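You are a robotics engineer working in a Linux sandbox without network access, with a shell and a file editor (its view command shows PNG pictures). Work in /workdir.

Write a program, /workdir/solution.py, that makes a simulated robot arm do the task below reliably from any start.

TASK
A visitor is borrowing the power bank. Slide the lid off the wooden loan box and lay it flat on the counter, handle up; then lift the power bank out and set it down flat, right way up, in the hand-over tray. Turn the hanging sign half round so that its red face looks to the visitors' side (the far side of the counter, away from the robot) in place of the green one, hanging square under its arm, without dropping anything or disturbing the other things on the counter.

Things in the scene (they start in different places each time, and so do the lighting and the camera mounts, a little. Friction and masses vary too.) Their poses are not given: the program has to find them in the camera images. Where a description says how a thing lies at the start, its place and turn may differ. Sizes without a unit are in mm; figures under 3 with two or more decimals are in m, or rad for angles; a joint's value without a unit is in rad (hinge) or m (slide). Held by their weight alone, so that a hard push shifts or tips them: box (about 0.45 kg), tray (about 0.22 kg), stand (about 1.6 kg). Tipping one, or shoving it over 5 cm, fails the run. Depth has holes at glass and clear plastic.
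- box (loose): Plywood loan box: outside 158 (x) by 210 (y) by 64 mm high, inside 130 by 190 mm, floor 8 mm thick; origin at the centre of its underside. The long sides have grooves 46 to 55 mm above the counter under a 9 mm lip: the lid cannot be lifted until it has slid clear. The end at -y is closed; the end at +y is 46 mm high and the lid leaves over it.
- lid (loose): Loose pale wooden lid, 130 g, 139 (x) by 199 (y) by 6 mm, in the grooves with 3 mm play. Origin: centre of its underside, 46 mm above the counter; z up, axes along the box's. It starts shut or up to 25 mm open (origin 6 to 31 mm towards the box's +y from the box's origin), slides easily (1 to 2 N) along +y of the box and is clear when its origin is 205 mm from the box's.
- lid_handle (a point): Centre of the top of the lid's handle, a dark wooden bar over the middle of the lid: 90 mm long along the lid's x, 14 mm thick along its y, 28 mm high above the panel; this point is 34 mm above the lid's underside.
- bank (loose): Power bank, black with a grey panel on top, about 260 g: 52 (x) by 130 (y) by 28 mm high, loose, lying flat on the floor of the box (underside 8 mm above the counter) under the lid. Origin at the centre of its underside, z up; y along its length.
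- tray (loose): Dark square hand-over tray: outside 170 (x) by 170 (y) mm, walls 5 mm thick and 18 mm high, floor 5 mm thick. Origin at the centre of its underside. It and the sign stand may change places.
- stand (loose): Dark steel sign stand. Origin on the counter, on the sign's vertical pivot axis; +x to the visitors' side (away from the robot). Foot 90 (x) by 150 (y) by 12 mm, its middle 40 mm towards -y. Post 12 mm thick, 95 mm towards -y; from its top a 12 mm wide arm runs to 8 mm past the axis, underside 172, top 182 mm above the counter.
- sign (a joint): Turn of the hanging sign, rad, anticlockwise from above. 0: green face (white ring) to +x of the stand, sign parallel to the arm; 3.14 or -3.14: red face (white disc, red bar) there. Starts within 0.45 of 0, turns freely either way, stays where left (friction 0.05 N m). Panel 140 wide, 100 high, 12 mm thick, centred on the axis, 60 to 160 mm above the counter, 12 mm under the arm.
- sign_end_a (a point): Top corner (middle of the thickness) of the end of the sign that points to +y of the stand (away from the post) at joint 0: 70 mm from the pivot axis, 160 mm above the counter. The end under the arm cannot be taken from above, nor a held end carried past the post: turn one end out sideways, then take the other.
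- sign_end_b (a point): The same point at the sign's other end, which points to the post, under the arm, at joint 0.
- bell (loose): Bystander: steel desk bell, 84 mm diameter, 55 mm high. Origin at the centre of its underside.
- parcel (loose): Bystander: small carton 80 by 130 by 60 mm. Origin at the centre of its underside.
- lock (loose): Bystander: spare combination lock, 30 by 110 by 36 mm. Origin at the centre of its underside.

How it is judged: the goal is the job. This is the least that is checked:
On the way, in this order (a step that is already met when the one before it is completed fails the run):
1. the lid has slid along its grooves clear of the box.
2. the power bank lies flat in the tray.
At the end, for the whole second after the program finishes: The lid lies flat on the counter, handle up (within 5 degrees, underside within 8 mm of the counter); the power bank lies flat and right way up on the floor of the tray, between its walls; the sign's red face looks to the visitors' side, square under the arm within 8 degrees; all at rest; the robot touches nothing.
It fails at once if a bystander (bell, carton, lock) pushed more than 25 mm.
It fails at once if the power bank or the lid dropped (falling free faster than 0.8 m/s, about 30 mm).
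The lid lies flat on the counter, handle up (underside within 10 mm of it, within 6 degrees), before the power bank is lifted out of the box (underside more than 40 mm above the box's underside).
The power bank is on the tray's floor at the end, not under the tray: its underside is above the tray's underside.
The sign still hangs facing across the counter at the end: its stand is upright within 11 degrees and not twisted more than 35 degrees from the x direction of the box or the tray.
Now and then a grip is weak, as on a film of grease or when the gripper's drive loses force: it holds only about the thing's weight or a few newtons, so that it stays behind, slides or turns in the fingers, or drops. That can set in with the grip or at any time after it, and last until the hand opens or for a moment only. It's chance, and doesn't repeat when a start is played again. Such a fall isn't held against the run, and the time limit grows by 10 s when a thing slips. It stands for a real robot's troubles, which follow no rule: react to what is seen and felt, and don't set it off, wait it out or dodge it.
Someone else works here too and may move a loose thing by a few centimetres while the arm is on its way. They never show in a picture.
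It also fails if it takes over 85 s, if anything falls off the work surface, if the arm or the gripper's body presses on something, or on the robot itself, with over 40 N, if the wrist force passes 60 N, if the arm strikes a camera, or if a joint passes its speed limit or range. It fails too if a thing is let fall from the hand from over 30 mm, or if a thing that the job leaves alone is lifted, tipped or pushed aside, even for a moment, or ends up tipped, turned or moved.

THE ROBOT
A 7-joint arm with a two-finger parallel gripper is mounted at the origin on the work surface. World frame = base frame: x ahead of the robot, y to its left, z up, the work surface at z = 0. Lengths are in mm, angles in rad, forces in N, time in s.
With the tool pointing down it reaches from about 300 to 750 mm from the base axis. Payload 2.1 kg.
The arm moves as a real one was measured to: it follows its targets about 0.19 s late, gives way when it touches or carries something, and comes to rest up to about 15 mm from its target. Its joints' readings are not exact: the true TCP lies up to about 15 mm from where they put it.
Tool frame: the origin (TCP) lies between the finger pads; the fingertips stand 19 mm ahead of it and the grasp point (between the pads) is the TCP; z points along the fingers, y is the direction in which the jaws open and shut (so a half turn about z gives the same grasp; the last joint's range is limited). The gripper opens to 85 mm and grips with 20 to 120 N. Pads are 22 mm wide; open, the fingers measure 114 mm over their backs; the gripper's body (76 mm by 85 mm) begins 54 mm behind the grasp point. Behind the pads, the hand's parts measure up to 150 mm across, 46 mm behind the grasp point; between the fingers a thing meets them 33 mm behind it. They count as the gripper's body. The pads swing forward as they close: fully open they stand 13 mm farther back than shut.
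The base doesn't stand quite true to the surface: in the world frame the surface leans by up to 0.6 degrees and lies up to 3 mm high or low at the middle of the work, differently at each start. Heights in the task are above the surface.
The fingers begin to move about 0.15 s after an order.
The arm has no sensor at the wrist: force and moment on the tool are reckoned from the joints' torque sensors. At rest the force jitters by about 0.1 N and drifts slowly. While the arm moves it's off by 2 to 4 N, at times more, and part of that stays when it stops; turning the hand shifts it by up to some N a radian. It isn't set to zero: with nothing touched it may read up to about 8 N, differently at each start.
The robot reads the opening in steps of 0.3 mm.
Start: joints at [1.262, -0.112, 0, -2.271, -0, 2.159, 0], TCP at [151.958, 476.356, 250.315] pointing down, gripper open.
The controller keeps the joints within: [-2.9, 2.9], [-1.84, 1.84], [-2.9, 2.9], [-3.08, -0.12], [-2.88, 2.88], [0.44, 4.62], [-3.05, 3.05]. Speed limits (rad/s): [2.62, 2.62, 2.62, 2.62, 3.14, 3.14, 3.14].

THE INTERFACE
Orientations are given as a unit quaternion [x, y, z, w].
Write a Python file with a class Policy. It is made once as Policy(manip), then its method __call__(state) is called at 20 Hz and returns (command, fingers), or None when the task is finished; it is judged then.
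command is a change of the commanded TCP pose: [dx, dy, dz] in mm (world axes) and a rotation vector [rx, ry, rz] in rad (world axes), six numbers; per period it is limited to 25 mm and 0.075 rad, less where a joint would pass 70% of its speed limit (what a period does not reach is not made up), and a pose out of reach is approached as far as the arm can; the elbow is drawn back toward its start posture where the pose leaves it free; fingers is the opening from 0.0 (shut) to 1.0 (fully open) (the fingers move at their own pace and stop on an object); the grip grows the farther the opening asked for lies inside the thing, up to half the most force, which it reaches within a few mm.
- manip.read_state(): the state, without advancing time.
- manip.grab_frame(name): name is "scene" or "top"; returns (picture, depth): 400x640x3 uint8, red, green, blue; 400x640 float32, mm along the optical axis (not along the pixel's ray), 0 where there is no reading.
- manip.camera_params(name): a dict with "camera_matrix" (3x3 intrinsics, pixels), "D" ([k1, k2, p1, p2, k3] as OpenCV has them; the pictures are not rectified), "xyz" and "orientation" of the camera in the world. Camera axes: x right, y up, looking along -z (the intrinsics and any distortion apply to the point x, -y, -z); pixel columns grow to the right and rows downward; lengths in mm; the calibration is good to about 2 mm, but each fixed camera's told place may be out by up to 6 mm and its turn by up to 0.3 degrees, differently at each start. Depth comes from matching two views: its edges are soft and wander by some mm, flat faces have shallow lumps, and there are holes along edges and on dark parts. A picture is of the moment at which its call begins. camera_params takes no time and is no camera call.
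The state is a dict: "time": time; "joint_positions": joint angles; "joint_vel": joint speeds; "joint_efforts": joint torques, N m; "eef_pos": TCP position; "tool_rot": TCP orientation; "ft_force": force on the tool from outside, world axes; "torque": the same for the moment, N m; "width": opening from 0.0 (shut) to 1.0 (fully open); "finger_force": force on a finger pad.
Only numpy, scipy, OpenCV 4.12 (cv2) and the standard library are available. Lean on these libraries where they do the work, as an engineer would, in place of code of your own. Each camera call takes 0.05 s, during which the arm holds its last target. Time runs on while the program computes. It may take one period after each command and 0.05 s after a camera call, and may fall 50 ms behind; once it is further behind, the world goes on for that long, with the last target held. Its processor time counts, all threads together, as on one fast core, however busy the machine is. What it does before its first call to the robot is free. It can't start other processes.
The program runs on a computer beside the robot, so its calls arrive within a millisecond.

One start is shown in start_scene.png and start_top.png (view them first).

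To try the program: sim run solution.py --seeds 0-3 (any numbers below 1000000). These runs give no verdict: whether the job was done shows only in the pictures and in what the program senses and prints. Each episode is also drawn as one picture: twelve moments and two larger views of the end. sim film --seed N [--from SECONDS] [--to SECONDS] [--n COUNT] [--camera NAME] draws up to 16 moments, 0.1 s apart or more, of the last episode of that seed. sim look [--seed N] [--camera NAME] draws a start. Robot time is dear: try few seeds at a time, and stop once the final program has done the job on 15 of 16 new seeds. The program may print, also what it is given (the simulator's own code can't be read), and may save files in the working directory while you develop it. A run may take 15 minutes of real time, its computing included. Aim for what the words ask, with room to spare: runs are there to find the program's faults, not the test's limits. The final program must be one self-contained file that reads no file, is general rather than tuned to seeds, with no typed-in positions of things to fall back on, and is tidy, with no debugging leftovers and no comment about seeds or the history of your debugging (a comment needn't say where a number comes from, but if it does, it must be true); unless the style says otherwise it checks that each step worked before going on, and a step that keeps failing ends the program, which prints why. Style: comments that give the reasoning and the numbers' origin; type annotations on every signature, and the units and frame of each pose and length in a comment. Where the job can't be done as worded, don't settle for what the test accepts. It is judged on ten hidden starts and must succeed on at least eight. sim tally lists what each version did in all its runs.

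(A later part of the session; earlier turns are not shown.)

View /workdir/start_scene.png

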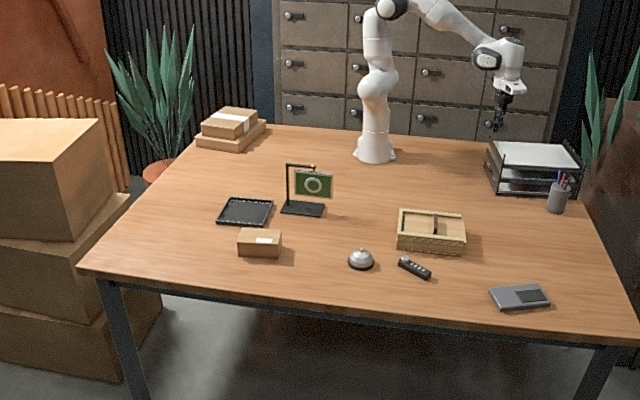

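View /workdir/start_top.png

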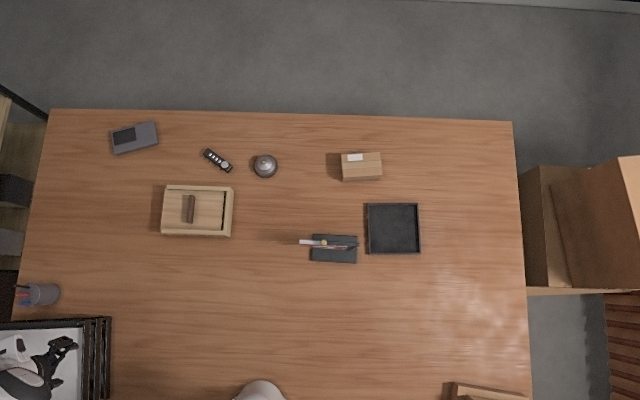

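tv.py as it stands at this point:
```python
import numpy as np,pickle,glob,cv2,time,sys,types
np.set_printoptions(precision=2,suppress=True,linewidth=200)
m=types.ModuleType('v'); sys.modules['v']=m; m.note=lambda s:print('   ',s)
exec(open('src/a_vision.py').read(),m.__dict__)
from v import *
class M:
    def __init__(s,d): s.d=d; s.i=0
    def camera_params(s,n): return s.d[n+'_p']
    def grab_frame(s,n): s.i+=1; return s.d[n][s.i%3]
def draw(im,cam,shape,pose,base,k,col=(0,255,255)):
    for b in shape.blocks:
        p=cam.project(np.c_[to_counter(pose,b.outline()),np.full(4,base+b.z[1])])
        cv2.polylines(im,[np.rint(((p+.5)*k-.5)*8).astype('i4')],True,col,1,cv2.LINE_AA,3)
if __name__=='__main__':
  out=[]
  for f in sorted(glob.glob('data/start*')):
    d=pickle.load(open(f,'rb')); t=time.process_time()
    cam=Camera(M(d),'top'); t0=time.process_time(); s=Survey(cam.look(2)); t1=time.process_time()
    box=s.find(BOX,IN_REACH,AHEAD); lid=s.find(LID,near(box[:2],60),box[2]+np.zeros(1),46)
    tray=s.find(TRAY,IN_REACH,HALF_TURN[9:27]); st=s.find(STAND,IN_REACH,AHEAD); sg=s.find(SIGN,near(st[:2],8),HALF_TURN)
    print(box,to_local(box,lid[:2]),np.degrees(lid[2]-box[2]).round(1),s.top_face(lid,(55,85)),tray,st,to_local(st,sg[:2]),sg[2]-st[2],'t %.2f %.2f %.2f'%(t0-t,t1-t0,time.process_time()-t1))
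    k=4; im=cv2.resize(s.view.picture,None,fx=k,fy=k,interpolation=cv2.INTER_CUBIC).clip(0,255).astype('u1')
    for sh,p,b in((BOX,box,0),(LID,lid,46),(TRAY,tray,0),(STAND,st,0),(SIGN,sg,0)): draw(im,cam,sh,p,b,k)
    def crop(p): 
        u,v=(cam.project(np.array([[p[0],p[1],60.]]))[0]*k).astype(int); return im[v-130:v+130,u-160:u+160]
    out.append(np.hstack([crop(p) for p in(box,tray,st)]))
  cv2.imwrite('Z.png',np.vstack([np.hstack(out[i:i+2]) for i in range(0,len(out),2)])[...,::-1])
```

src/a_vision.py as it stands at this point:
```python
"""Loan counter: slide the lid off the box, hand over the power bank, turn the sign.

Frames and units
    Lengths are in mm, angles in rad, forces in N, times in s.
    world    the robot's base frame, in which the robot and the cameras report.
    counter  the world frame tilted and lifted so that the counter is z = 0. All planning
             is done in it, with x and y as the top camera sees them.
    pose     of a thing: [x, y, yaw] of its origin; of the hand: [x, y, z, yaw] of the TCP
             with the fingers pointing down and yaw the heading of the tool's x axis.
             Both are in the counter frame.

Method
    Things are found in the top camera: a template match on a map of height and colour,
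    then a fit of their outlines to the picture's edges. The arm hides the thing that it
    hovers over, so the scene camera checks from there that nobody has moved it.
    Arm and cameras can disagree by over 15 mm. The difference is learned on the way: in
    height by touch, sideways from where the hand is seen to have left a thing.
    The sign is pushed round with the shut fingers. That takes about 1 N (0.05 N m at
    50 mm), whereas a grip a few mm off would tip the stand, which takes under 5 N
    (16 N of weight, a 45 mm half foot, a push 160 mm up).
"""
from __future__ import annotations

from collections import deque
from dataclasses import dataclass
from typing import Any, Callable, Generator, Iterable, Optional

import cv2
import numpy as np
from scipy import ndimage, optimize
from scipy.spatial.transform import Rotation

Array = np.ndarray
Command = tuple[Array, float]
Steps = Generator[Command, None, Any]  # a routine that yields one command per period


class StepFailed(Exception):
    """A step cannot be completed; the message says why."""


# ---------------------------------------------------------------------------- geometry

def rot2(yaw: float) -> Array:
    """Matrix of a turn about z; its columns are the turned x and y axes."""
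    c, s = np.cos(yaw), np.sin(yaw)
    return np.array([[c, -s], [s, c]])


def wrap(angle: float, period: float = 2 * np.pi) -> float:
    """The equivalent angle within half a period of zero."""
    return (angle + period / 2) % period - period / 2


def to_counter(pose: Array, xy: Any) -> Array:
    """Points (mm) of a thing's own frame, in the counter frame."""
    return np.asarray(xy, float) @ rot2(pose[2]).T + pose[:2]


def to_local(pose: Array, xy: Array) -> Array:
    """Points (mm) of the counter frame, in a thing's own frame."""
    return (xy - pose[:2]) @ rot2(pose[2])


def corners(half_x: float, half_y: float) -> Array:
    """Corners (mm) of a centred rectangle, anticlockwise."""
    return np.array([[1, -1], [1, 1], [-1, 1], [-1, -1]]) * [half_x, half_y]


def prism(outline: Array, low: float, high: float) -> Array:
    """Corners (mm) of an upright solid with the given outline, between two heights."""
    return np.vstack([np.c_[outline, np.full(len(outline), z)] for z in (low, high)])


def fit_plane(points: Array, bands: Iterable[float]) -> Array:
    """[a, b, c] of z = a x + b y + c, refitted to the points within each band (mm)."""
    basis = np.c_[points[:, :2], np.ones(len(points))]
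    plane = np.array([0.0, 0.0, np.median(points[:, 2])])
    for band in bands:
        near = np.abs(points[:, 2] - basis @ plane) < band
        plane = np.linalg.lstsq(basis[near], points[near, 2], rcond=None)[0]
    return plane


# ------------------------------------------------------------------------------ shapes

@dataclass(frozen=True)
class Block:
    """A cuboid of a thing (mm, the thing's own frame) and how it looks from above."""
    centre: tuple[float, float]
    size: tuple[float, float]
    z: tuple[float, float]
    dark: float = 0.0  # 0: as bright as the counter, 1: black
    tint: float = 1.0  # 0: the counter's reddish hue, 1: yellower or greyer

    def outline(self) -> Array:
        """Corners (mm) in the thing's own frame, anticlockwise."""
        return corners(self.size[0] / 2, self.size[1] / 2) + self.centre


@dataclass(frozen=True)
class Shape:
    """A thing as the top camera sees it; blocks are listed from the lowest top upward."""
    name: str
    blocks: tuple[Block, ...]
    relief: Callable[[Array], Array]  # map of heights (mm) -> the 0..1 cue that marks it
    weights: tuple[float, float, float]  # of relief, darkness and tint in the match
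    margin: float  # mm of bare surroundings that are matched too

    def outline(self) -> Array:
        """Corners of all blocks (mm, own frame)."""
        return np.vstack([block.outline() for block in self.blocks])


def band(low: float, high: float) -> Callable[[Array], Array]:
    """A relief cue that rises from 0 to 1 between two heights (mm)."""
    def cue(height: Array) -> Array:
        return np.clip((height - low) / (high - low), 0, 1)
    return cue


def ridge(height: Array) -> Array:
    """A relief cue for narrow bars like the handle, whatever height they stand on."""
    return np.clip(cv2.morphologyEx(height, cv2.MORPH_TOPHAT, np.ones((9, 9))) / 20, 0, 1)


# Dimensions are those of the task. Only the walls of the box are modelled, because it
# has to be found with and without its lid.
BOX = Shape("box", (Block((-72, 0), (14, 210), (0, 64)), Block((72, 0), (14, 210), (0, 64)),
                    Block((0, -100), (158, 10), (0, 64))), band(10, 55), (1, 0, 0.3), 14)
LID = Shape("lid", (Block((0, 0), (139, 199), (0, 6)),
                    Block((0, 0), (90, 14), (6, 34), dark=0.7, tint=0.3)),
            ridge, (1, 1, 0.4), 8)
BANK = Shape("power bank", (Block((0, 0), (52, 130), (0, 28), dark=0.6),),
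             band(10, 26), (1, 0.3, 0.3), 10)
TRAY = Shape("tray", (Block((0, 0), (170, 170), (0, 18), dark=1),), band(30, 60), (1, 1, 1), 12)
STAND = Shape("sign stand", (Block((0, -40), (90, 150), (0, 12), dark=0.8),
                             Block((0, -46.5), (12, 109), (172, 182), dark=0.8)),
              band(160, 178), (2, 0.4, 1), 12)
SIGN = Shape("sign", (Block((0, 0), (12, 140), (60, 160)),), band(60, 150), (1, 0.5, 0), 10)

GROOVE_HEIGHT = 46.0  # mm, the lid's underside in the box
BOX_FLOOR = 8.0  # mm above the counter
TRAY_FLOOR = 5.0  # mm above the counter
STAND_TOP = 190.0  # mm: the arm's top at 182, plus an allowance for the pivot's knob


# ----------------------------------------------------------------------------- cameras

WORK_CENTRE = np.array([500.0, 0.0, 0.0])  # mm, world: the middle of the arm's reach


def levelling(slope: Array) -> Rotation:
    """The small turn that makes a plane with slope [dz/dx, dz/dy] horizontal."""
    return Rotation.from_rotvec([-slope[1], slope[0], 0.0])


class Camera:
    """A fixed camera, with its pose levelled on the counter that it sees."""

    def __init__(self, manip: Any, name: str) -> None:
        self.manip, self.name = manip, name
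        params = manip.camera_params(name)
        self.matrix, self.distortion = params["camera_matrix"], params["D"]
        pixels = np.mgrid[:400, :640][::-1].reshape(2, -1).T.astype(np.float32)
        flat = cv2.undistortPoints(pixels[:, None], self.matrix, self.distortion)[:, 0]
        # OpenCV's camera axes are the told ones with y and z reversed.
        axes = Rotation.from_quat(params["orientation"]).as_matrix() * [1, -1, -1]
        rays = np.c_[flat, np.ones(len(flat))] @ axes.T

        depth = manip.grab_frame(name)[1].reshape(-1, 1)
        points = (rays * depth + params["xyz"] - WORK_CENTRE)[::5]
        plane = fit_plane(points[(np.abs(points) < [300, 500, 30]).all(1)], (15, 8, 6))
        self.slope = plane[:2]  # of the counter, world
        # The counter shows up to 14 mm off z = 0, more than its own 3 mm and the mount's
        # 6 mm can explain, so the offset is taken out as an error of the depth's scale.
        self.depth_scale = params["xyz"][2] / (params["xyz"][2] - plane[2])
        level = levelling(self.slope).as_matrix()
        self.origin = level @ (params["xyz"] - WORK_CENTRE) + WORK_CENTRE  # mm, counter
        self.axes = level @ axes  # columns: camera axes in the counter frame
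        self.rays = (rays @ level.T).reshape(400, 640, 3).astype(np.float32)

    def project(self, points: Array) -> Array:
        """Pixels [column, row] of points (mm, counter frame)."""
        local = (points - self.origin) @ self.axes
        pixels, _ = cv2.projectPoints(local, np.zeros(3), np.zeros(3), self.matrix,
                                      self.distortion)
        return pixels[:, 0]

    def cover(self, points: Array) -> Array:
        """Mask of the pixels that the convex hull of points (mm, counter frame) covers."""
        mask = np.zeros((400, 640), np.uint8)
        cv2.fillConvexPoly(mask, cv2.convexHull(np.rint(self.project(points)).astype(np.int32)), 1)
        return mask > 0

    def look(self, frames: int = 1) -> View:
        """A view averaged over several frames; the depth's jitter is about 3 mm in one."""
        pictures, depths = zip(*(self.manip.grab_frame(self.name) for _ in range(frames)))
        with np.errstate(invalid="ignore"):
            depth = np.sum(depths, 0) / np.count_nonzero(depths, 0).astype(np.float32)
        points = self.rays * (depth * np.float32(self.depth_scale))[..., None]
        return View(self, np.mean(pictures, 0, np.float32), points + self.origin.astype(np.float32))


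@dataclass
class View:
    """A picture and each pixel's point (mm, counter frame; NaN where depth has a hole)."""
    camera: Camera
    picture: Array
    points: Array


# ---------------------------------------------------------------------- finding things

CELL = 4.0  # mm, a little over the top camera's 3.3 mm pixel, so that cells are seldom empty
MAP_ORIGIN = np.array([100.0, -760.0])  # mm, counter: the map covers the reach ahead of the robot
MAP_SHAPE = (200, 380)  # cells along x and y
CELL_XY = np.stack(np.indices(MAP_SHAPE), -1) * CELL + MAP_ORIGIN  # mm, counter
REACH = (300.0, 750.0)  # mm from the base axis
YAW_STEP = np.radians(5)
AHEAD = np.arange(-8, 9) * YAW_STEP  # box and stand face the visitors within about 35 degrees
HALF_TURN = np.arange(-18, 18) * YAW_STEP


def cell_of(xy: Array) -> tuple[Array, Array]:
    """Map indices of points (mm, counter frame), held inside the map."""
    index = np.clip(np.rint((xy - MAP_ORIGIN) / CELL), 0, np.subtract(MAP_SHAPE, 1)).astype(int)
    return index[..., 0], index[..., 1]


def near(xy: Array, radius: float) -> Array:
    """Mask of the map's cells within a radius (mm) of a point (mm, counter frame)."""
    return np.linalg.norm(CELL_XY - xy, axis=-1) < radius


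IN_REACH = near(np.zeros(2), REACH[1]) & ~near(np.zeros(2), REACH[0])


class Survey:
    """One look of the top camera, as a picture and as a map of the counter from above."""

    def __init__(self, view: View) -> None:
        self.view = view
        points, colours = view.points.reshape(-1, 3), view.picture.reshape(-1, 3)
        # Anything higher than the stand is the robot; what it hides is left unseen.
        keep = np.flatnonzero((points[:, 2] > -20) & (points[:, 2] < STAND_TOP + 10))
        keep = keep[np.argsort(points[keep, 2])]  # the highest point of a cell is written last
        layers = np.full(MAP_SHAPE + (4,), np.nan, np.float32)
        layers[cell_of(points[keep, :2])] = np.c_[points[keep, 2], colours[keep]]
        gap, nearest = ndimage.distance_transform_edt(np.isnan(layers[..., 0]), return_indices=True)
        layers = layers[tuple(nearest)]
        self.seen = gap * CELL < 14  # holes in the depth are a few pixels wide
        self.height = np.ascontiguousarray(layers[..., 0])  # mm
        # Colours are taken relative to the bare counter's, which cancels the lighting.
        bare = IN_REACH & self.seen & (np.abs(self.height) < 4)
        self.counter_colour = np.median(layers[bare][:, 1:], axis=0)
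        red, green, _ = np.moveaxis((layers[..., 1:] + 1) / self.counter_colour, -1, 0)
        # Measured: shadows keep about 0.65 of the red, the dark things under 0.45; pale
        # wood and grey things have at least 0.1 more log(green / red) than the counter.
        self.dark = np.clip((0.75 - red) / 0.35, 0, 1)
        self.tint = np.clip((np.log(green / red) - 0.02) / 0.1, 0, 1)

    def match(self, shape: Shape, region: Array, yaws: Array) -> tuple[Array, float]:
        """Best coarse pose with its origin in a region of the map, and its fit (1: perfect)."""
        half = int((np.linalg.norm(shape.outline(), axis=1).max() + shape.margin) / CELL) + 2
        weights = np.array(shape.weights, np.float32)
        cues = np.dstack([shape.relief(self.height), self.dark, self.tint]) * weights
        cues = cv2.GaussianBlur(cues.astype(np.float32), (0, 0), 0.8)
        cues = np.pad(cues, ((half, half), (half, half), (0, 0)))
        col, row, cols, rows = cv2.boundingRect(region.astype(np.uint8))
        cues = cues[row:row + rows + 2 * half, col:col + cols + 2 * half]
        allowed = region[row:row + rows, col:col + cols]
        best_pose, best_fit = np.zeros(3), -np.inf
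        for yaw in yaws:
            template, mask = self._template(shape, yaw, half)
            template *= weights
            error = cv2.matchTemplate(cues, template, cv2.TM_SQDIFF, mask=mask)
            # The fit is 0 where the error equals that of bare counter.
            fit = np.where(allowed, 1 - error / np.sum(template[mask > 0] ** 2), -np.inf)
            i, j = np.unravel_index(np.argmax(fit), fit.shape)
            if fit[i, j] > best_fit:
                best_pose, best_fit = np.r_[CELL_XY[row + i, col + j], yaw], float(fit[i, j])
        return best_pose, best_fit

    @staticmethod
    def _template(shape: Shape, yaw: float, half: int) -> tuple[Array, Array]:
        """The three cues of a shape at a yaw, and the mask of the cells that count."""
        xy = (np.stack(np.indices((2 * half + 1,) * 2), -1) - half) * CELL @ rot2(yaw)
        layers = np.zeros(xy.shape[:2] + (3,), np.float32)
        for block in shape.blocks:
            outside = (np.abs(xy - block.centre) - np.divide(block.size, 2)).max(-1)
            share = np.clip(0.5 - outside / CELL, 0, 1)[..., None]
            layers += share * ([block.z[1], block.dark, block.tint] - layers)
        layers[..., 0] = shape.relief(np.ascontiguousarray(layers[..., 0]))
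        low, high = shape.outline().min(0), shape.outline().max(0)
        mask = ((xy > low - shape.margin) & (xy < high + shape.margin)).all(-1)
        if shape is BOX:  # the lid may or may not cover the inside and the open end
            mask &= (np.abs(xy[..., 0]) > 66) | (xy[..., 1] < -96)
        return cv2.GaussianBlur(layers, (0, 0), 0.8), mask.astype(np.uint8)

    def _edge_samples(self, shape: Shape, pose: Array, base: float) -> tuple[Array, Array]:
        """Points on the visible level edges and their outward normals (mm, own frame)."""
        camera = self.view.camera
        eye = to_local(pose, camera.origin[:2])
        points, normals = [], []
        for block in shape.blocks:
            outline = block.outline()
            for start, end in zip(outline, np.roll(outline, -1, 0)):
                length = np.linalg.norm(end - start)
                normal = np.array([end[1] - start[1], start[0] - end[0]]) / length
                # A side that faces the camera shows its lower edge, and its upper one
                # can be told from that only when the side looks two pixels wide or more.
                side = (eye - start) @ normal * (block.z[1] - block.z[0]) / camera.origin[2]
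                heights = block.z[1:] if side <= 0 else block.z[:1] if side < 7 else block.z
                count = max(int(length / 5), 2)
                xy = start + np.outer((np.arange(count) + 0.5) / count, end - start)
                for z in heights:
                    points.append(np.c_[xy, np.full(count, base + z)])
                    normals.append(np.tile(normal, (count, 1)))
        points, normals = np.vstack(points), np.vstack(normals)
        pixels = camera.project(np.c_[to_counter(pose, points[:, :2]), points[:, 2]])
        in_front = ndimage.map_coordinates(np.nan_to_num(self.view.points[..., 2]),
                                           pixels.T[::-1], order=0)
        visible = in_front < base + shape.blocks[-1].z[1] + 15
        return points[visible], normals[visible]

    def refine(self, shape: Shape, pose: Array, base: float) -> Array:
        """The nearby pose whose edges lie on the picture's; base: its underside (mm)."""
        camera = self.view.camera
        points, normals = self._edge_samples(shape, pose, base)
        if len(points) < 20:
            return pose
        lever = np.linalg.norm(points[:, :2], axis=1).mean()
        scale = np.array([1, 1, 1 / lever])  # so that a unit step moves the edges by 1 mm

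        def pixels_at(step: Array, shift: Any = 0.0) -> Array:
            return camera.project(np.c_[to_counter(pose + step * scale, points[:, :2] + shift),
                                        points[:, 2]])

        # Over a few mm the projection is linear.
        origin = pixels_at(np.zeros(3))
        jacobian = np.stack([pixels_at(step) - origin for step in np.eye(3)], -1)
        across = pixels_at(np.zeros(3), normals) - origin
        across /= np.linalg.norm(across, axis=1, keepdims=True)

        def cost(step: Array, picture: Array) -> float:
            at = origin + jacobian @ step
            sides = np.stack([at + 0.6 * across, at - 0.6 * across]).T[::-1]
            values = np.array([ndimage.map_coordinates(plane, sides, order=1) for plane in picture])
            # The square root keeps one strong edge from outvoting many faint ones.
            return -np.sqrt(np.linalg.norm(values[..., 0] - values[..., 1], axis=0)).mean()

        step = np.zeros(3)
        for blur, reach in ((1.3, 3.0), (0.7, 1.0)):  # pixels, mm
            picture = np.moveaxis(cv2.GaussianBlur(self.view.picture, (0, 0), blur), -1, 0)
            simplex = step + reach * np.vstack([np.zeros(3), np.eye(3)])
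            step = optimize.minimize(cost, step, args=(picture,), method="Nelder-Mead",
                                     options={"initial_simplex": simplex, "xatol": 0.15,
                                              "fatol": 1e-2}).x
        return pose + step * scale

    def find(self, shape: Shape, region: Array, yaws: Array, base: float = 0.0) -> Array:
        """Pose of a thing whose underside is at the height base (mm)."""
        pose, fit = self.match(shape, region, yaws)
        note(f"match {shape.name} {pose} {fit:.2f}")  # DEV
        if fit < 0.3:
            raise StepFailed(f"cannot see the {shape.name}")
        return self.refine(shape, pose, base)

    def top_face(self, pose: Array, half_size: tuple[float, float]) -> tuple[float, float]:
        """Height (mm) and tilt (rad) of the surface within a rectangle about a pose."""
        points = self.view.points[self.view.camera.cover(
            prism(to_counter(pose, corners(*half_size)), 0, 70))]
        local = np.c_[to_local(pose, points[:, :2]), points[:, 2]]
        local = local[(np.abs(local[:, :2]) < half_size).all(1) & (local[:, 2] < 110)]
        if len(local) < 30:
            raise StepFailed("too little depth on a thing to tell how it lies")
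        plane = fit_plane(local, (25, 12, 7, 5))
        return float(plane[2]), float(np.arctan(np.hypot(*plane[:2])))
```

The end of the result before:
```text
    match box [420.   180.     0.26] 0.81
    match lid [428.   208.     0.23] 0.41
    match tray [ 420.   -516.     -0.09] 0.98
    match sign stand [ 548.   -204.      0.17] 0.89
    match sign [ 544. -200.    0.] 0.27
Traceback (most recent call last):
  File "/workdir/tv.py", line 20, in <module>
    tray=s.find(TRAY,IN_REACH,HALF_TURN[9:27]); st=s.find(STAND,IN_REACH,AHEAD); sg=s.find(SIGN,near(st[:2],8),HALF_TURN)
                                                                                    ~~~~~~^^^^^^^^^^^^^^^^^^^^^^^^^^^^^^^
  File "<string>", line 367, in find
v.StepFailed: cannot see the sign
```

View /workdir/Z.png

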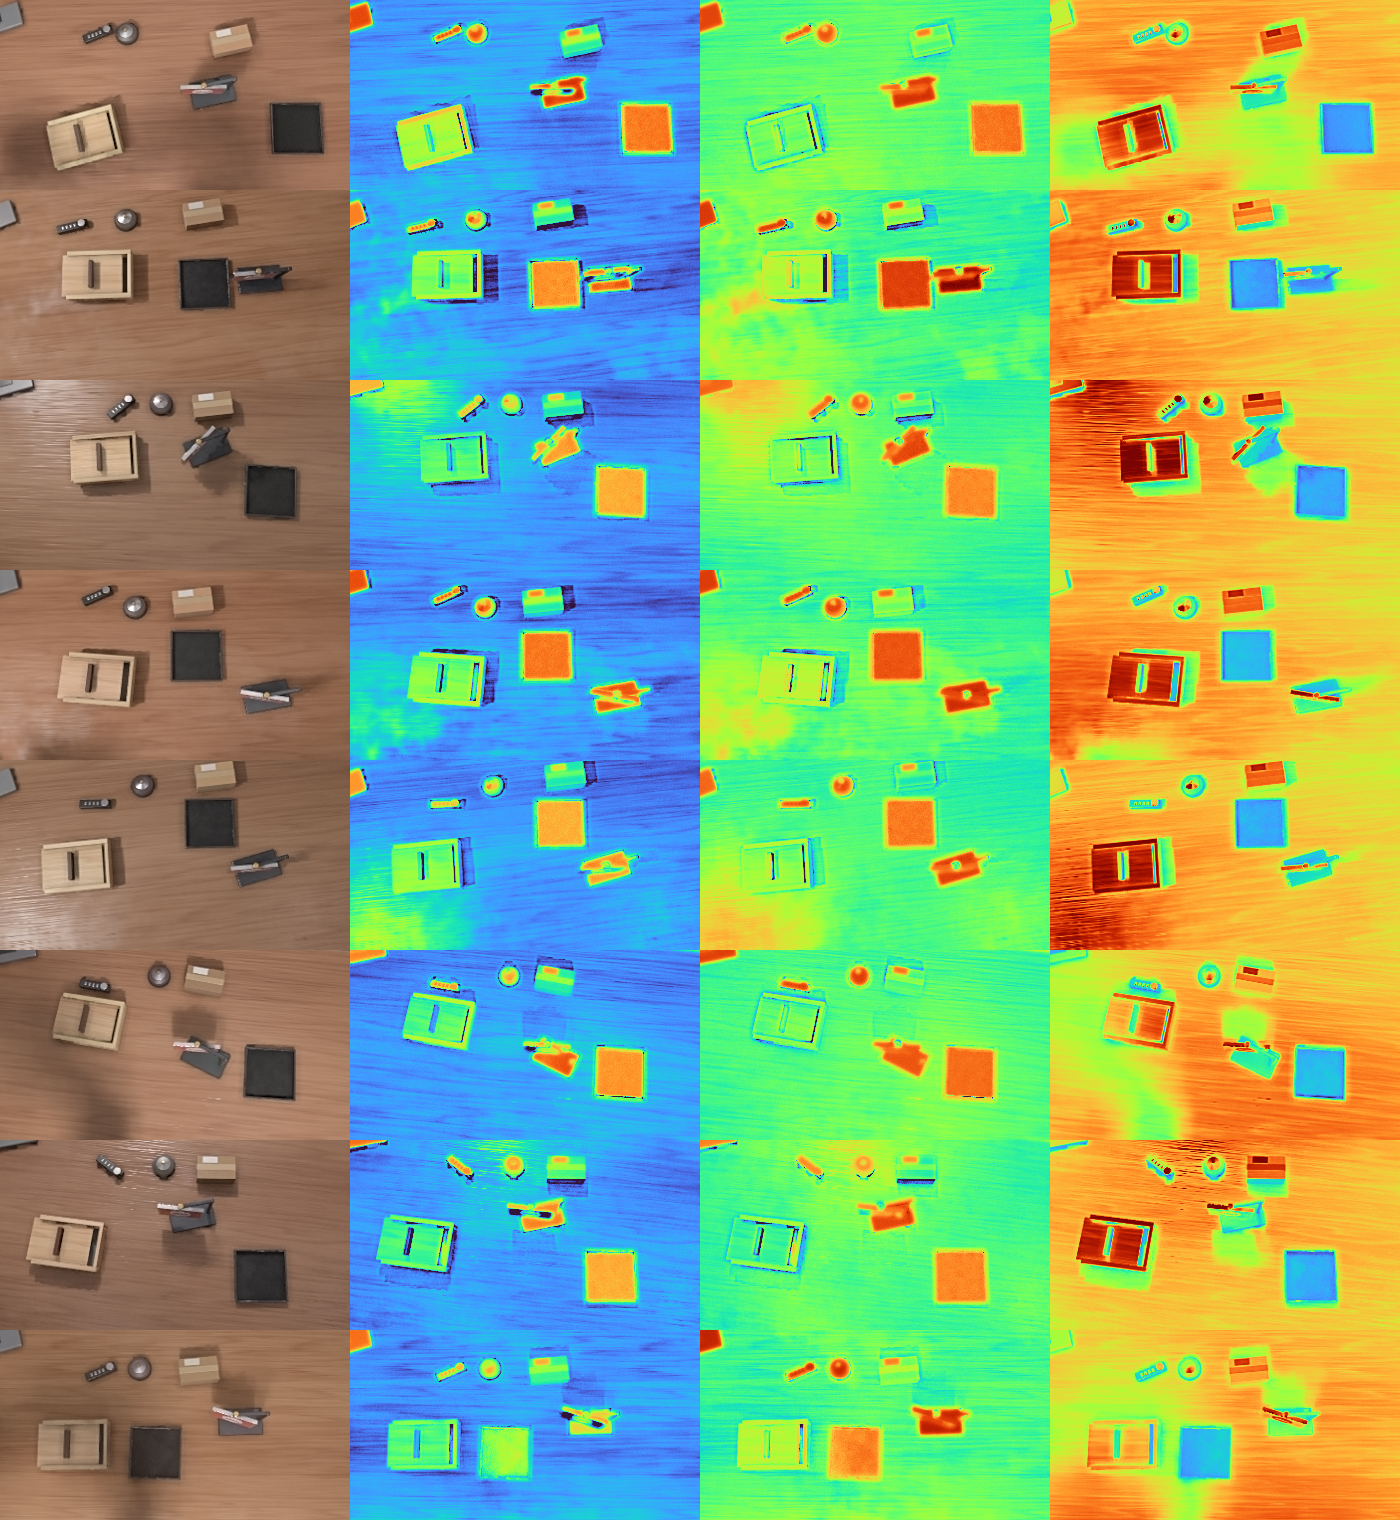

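```bash
cd /workdir; python3 - <<'E'
s=open('src/a_vision.py').read()
s=s.replace("band(60, 150), (1, 0.5, 0), 10)","band(60, 150), (1, 0, 0), 4)")
s=s.replace("ridge, (1, 1, 0.4), 8)","ridge, (1, 1, 0.3), -16)")
s=s.replace("# mm of bare surroundings that are matched too","# mm of bare surroundings that are matched too (negative: rim left out)")
open('src/a_vision.py','w').write(s)
E
OMP_NUM_THREADS=1 python3 tv.py
```

View /workdir/Z.png

```text
    match box [420.   180.     0.26] 0.81
    match lid [412.   200.     0.23] 0.64
    match tray [ 420.   -516.     -0.09] 0.98
    match sign stand [ 548.   -204.      0.17] 0.89
    match sign [ 544. -200.    0.] 0.71
[416.64 180.86   0.23] [ 0.49 15.77] 0.0 (51.73408788535384, 0.005477889731748826) [ 420.34 -513.82   -0.04] [ 542.3  -200.67    0.25] [ 3.85 -1.98] -0.291670381656789 t 0.21 0.09 9.34
    match box [612.   124.    -0.09] 0.74
    match lid [612.   144.    -0.07] 0.69
    match tray [ 548.   -224.     -0.09] 0.96
    match sign stand [ 544. -372.    0.] 0.86
    match sign [ 544. -372.    0.] 0.69
[610.68 124.64  -0.07] [-1.53 23.08] -0.6 (52.15659021978168, 0.007309132884792192) [ 548.87 -225.39   -0.05] [ 546.07 -374.43   -0.02] [0.23 2.89] -0.013114904347547095 t 0.10 0.09 10.06
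    match box [580.   124.     0.09] 0.75
    match lid [576.  140.    0.1] 0.66
    match tray [ 480. -428.    0.] 0.97
    match sign stand [ 608.   -176.      0.44] 0.87
    match sign [ 608.   -172.      0.96] 0.63
[576.02 125.62   0.1 ] [-3.16 15.27] -0.4 (51.90848110372976, 0.01199795760446109) [ 475.28 -436.46   -0.06] [ 607.51 -179.04    0.4 ] [ 1.58 -1.02] 0.425772302922303 t 0.05 0.05 8.59
    match box [508.   108.    -0.09] 0.80
    match lid [508.  140.   -0.1] 0.68
    match tray [ 584. -204.    0.] 0.98
    match sign stand [ 432.   -388.      0.17] 0.90
    match sign [ 440. -392.    0.] 0.61
[506.19 112.89  -0.1 ] [ 1.49 28.3 ] 0.4 (52.023324168742064, 0.012815356323676256) [ 581.95 -204.47   -0.  ] [ 434.54 -386.18    0.13] [ 6.5  -8.47] -0.13259083321855064 t 0.05 0.05 8.37
    match box [536. 200.   0.] 0.82
    match lid [536. 212.  -0.] 0.59
    match tray [ 640.   -252.     -0.09] 0.99
    match sign stand [ 464.   -348.      0.17] 0.91
    match sign [ 460. -352.    0.] 0.70
[534.96 199.42  -0.  ] [-4.36 15.83] -0.1 (52.07220216177325, 0.02319342401939529) [ 639.23 -253.44   -0.08] [ 462.72 -347.96    0.18] [ 0.04 -2.03] -0.205497922714076 t 0.08 0.08 9.03
    match box [604.   172.    -0.09] 0.73
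    match lid [600.   188.    -0.08] 0.70
    match tray [ 480. -448.    0.] 0.97
    match sign stand [ 528.   -192.     -0.35] 0.87
    match sign [ 528. -192.    0.] 0.67
[599.43 172.48  -0.08] [-2.91 15.69] 0.0 (52.4298918770891, 0.009354616376767586) [ 484.76 -444.8     0.01] [ 530.61 -188.84   -0.38] [0.1  0.95] 0.4001672171258029 t 0.08 0.08 9.71
    match box [476. 224.   0.] 0.79
    match lid [476.   252.    -0.02] 0.66
    match tray [ 440.   -412.      0.09] 0.97
    match sign stand [ 604.   -128.      0.35] 0.84
    match sign [ 604. -128.    0.] 0.71
[476.45 222.46  -0.02] [-4.18 28.65] -0.6 (51.07094529866889, 0.012574947966349812) [ 439.45 -409.74    0.09] [ 606.09 -127.55    0.27] [0.51 0.96] -0.2667662666477299 t 0.08 0.08 9.88
    match box [480. 188.   0.] 0.80
    match lid [480.   212.     0.03] 0.74
    match tray [460. -68.   0.] 0.97
    match sign stand [ 564.   -316.      0.09] 0.83
    match sign [ 564.   -308.     -0.26] 0.57
[479.07 187.52   0.03] [ 0.28 22.03] -0.1 (52.26988185691752, 0.01956563354642319) [463.16 -70.09  -0.01] [ 563.82 -314.87    0.05] [ 1.71 -0.03] -0.34921464508443123 t 0.07 0.06 10.09
```

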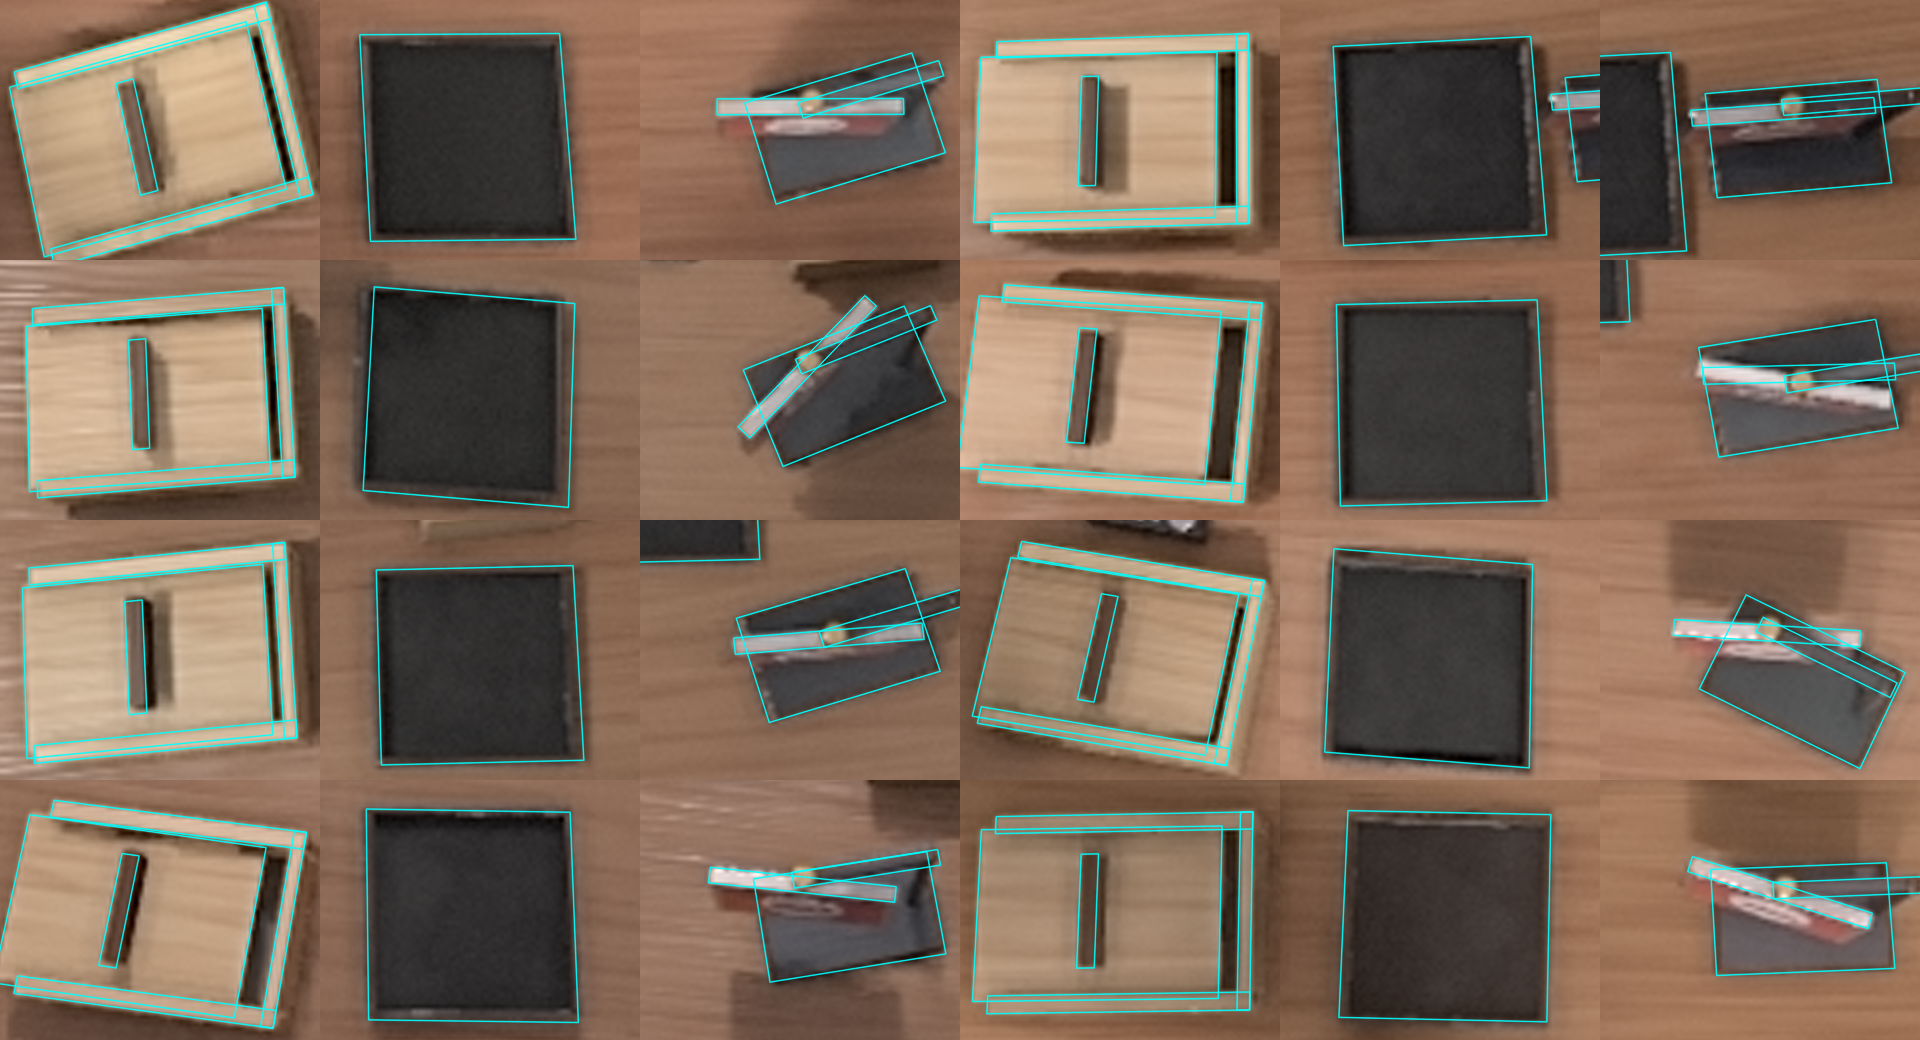

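```bash
cd /workdir; python3 - <<'E'
s=open('src/a_vision.py').read()
a=s.index('@dataclass(frozen=True)\nclass Block'); b=s.index('GROOVE_HEIGHT')
s=s[:a]+'''@dataclass(frozen=True)
class Finish:
    """How a surface looks from above."""
    dark: float  # 0: as bright as the counter, 1: black
    tint: float  # 0: the counter's reddish hue, 1: yellower or greyer
    contrast: tuple[float, float, float]  # the mix of red, green, blue that rises into it


PALE_WOOD = Finish(0.0, 1.0, (-1.0, 2.0, 0.0))
DARK_WOOD = Finish(0.7, 0.3, (-1.0, 0.0, 0.0))
BLACK = Finish(0.9, 1.0, (-1.0, 0.0, 0.0))
WHITE = Finish(0.0, 1.0, (0.0, 0.0, 1.0))


@dataclass(frozen=True)
class Block:
    """A cuboid of a thing (mm, the thing's own frame)."""
    centre: tuple[float, float]
    size: tuple[float, float]
    z: tuple[float, float]
    finish: Finish

    def outline(self) -> Array:
        """Corners (mm) in the thing's own frame, anticlockwise."""
        return corners(self.size[0] / 2, self.size[1] / 2) + self.centre


@dataclass(frozen=True)
class Shape:
    """A thing as the top camera sees it; blocks are listed from the lowest top upward."""
    name: str
    blocks: tuple[Block, ...]
    relief: Callable[[Array], Array]  # map of heights (mm) -> the 0..1 cue that marks it
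    weights: tuple[float, float, float]  # of relief, darkness and tint in the match
    margin: float  # mm of bare surroundings that are matched too (negative: rim left out)

    def outline(self) -> Array:
        """Corners of all blocks (mm, own frame)."""
        return np.vstack([block.outline() for block in self.blocks])


def band(low: float, high: float) -> Callable[[Array], Array]:
    """A relief cue that rises from 0 to 1 between two heights (mm)."""
    def cue(height: Array) -> Array:
        return np.clip((height - low) / (high - low), 0, 1)
    return cue


def ridge(height: Array) -> Array:
    """A relief cue for narrow bars like the handle, whatever height they stand on."""
    return np.clip(cv2.morphologyEx(height, cv2.MORPH_TOPHAT, np.ones((9, 9))) / 20, 0, 1)


# Dimensions are the task's. Of the box only the three high walls are modelled, because it
# has to be found with and without its lid; of the sign only the white top edge.
BOX = Shape("box", (Block((-72, 0), (14, 210), (0, 64), PALE_WOOD),
                    Block((72, 0), (14, 210), (0, 64), PALE_WOOD),
                    Block((0, -100), (130, 10), (0, 64), PALE_WOOD)),
            band(10, 55), (1, 0, 0.3), 14)
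LID = Shape("lid", (Block((0, 0), (139, 199), (0, 6), PALE_WOOD),
                    Block((0, 0), (90, 14), (6, 34), DARK_WOOD)), ridge, (1, 1, 0.3), -16)
BANK = Shape("power bank", (Block((0, 0), (52, 130), (0, 28), BLACK),),
             band(10, 26), (1, 0.3, 0.3), 10)
TRAY = Shape("tray", (Block((0, 0), (170, 170), (0, 18), BLACK),), band(30, 60), (0, 1, 1), 12)
STAND = Shape("sign stand", (Block((0, -40), (90, 150), (0, 12), BLACK),
                             Block((0, -46.5), (12, 109), (172, 182), BLACK)),
              band(160, 178), (2, 0.4, 1), 12)
SIGN = Shape("sign", (Block((0, 0), (12, 140), (160, 160), WHITE),), band(60, 150), (1, 0, 0), 4)

'''+s[b:]
a=s.index('    def match(self'); b=s.index('    def top_face')
s=s[:a]+'''    def match(self, shape: Shape, region: Array, yaws: Array) -> tuple[Array, float]:
        """Best coarse pose with its origin in a region of the map, and its fit (1: perfect)."""
        half = int((np.linalg.norm(shape.outline(), axis=1).max() + shape.margin) / CELL) + 2
        weights = np.array(shape.weights, np.float32)[:, None, None]
        cues = np.stack([shape.relief(self.height), self.dark, self.tint]) * weights
        col, row, cols, rows = cv2.boundingRect(region.astype(np.uint8))
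        cues = np.pad(cues, ((0, 0), (half, half), (half, half)))
        cues = soften(cues[:, row:row + rows + 2 * half, col:col + cols + 2 * half])
        allowed = region[row:row + rows, col:col + cols]
        # The squared error under the mask is sum(T^2) - 2 sum(T I) + sum(I^2). It is taken
        # by FFT so that the map is transformed only once for all the yaws.
        size = [fft.next_fast_len(n, real=True) for n in cues.shape[1:]]
        spectrum = fft.rfft2(np.concatenate([2 * cues, -(cues ** 2).sum(0, keepdims=True)]), size)
        best_pose, best_fit = np.zeros(3), -np.inf
        for yaw in yaws:
            template, mask = self._template(shape, yaw, half)
            template *= weights * mask
            kernel = fft.rfft2(np.concatenate([template, mask[None]]), size)
            gain = fft.irfft2((spectrum * kernel.conj()).sum(0), size)[:rows, :cols]
            fit = np.where(allowed, gain / np.sum(template ** 2), -np.inf)  # bare counter: 0
            i, j = np.unravel_index(np.argmax(fit), fit.shape)
            if fit[i, j] > best_fit:
                best_pose, best_fit = np.r_[CELL_XY[row + i, col + j], yaw], float(fit[i, j])
        return best_pose, best_fit

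    @staticmethod
    def _template(shape: Shape, yaw: float, half: int) -> tuple[Array, Array]:
        """The three cues of a shape at a yaw, and the mask of the cells that count."""
        x, y = np.tensordot(rot2(-yaw), (np.indices((2 * half + 1,) * 2) - half) * CELL, 1)
        layers = np.zeros((3,) + x.shape, np.float32)
        for block in shape.blocks:
            outside = np.maximum(np.abs(x - block.centre[0]) - block.size[0] / 2,
                                 np.abs(y - block.centre[1]) - block.size[1] / 2)
            values = np.reshape([block.z[1], block.finish.dark, block.finish.tint], (3, 1, 1))
            layers += np.clip(0.5 - outside / CELL, 0, 1) * (values - layers)
        layers[0] = shape.relief(layers[0])
        low, high = shape.outline().min(0) - shape.margin, shape.outline().max(0) + shape.margin
        mask = (x > low[0]) & (x < high[0]) & (y > low[1]) & (y < high[1])
        if shape is BOX:  # the lid may or may not cover the inside and the open end
            mask &= (np.abs(x) > 66) | (y < -96)
        return soften(layers), mask.astype(np.float32)

    def _edge_samples(self, shape: Shape, pose: Array, base: float) -> tuple[Array, Array, Array]:
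        """Points on the visible level edges, outward normals (mm, own frame), contrasts."""
        camera = self.view.camera
        eye = to_local(pose, camera.origin[:2])
        rows = []
        for block in shape.blocks:
            outline = block.outline()
            for start, end in zip(outline, np.roll(outline, -1, 0)):
                length = np.linalg.norm(end - start)
                normal = np.array([end[1] - start[1], start[0] - end[0]]) / length
                # A side that faces the camera shows its lower edge, and its upper one
                # can be told from that only when the side looks two pixels (7 mm) wide.
                side = (eye - start) @ normal * (block.z[1] - block.z[0]) / camera.origin[2]
                heights = block.z[1:] if side <= 0 else block.z[:1] if side < 7 else block.z
                count = max(int(length / 5), 2)
                rows += [(*(start + share * (end - start)), base + z, base + block.z[1],
                          *normal, *block.finish.contrast)
                         for z in heights for share in (np.arange(count) + 0.5) / count]
        points, tops, normals, contrasts = np.split(np.array(rows), [3, 4, 6], axis=1)
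        pixels = camera.project(np.c_[to_counter(pose, points[:, :2]), points[:, 2]])
        seen_height = ndimage.map_coordinates(self.view.points[..., 2], pixels.T[::-1], order=0)
        visible = ~(seen_height > tops[:, 0] + 30)
        return points[visible], normals[visible], contrasts[visible]

    def refine(self, shape: Shape, pose: Array, base: float, shift: float, turn: float) -> Array:
        """The pose within a shift (mm) and a turn (rad) whose edges lie on the picture's.

        base is the height (mm) of the thing's underside.
        """
        points, normals, contrasts = self._edge_samples(shape, pose, base)
        if len(points) < 20:
            return pose

        def pixels(change: Any, offset: Any = 0.0) -> Array:
            xy = to_counter(pose + change, points[:, :2] + offset)
            return self.view.camera.project(np.c_[xy, points[:, 2]])

        # Each point gets a profile of edge strength along its normal, in steps of 0.25 mm.
        origin = pixels(0)
        outward = pixels(0, normals) - origin  # pixels per mm
        at = origin[:, None] + np.arange(-120, 121)[:, None] / 4 * outward[:, None]
        colours = cv2.remap(cv2.GaussianBlur(self.view.picture, (0, 0), 0.6),
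                            at.astype(np.float32), None, cv2.INTER_CUBIC)
        level = np.einsum("psc,pc->ps", colours, contrasts)
        rise = ndimage.gaussian_filter1d(-level, 4, order=1)
        # The square root keeps one strong edge from outvoting many faint ones.
        profiles = np.sqrt(np.maximum(rise, 0))
        # For a small change of pose each point moves along its normal in proportion.
        moment = points[:, 0] * normals[:, 1] - points[:, 1] * normals[:, 0]
        gain = 4 * np.c_[normals @ rot2(pose[2]).T, moment]
        grid = np.indices((13, 13, 13)).reshape(3, -1).T / 6 - 1
        best = np.zeros(3)
        for span in (1.0, 0.2):
            changes = best + grid * span * [shift, shift, turn]
            index = np.clip(np.rint(changes @ gain.T + 120), 0, 240).astype(int)
            best = changes[profiles[np.arange(len(points)), index].sum(1).argmax()]
        return pose + best

    def find(self, shape: Shape, region: Array, yaws: Array, base: float = 0.0) -> Array:
        """Pose of a thing whose underside is at the height base (mm)."""
        pose, fit = self.match(shape, region, yaws)
        note(f"match {shape.name} {pose} {fit:.2f}")  # DEV
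        if fit < 0.3:
            raise StepFailed(f"cannot see the {shape.name}")
        # The soft depth leaves the match up to about 8 mm and 6 degrees out.
        return self.refine(shape, self.refine(shape, pose, base, 8, 0.11), base, 3, 0.03)

    def sign_angle(self, stand: Array) -> float:
        """Turn (rad) of the sign on its stand, up to a half turn: both ends look alike."""
        yaw = self.find(SIGN, near(stand[:2], CELL), HALF_TURN)[2]
        # Depth blurs the sign into the arm above it, so the edges get a wide search,
        # held near the pivot.
        pose = self.refine(SIGN, np.r_[stand[:2], yaw], 0, 3, 0.3)
        return wrap(self.refine(SIGN, pose, 0, 3, 0.06)[2] - stand[2], np.pi)

'''+s[b:]
s=s.replace("from scipy import ndimage, optimize","from scipy import fft, ndimage")
s=s.replace('''class Survey:''','''def soften(layers: Array) -> Array:
    """Layers of a map, blurred by about the cell's size."""
    return ndimage.gaussian_filter(layers.astype(np.float32), (0, 0.8, 0.8))


class Survey:''')
open('src/a_vision.py','w').write(s)
t=open('tv.py').read()
t=t.replace("sg=s.find(SIGN,near(st[:2],8),HALF_TURN)","sg=st+[0,0,s.sign_angle(st)]").replace("print('   ',s)","None").replace("from v import *","from v import *\ncv2.setNumThreads(1)")
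open('tv.py','w').write(t)
E
OMP_NUM_THREADS=1 python3 -m cProfile -s tottime tv.py | head -28 | cut -c1-220; OMP_NUM_THREADS=1 python3 tv.py >/dev/null
```

View /workdir/Z.png

```text
[416.43 180.67   0.23] [-10.04  15.82] 0.2 (51.928715515470834, 0.00787627647420376) [ 419.87 -514.6    -0.04] [ 546.4  -200.8     0.16] [0. 0.] -0.1981995918660997 t 0.35 0.07 0.89
[610.4  123.9   -0.07] [-8.54 23.35] 0.2 (52.21042600742686, 0.00661119656294165) [ 548.53 -227.3    -0.07] [ 546.17 -372.03   -0.02] [0. 0.] 0.058666666666666645 t 0.08 0.07 0.69
[575.47 125.6    0.1 ] [-8.02 15.35] -0.4 (52.02351453819049, 0.018373743099998875) [ 476.17 -424.8    -0.03] [ 607.07 -179.03    0.4 ] [0. 0.] 0.4281995918660997 t 0.11 0.08 0.99
[506.4  112.57  -0.09] [-12.52  28.55] 0.1 (52.03415471166639, 0.008857495924900828) [ 581.87 -204.43   -0.02] [ 434.13 -389.93    0.14] [0. 0.] -0.33233231299858224 t 0.07 0.05 0.59
[534.57 199.47  -0.  ] [11.59 15.56] 0.0 (52.33219368716162, 0.03077234758095842) [ 639.47 -253.17   -0.08] [ 462.37 -348.8     0.18] [0. 0.] -0.2168662585327663 t 0.06 0.06 0.65
[599.77 172.7   -0.08] [-8.92 15.16] 0.2 (52.46540672308682, 0.0069337360203928335) [ 484.9  -445.33    0.01] [ 531.47 -189.     -0.38] [0. 0.] 0.4067325170655325 t 0.07 0.07 0.83
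[476.53 223.2   -0.02] [-10.93  28.04] 0.1 (51.1417133327982, 0.006236058574758107) [ 438.67 -409.87    0.1 ] [ 604.97 -127.57    0.3 ] [0. 0.] -0.3060658503988658 t 0.06 0.07 0.63
[479.1  187.2    0.03] [10.66 22.64] 0.5 (52.36340633129338, 0.01586798113013144) [462.63 -70.17  -0.01] [ 564.53 -314.9     0.04] [0. 0.] -0.34406585039886584 t 0.05 0.05 0.68
         822582 function calls (806042 primitive calls) in 16.344 seconds

   Ordered by: internal time

   ncalls  tottime  percall  cumtime  percall filename:lineno(function)
     2104    5.319    0.003    5.319    0.003 _methods.py:98(_clip)
        8    2.201    0.275    2.201    0.275 {resize}
      752    1.480    0.002    1.481    0.002 {built-in method scipy.fft._pocketfft.pypocketfft.r2c}
       96    0.850    0.009    1.919    0.020 <string>:348(refine)
      712    0.435    0.001    0.435    0.001 {built-in method scipy.fft._pocketfft.pypocketfft.c2r}
       40    0.377    0.009    3.963    0.099 <string>:282(match)
     1600    0.331    0.000    0.331    0.000 {built-in method scipy.ndimage._nd_image.correlate1d}
        8    0.330    0.041    0.858    0.107 <string>:175(__init__)
     5058    0.283    0.000    0.283    0.000 {method 'reduce' of 'numpy.ufunc' objects}
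     2176    0.259    0.000    0.259    0.000 {method 'astype' of 'numpy.ndarray' objects}
      712    0.257    0.000    0.823    0.001 <string>:307(_template)
        8    0.255    0.032    0.410    0.051 <string>:261(__init__)
      834    0.248    0.000    0.269    0.000 _index_tricks_impl.py:344(__getitem__)
        8    0.233    0.029    0.233    0.029 {undistortPoints}
       96    0.208    0.002    0.208    0.002 {GaussianBlur}
```

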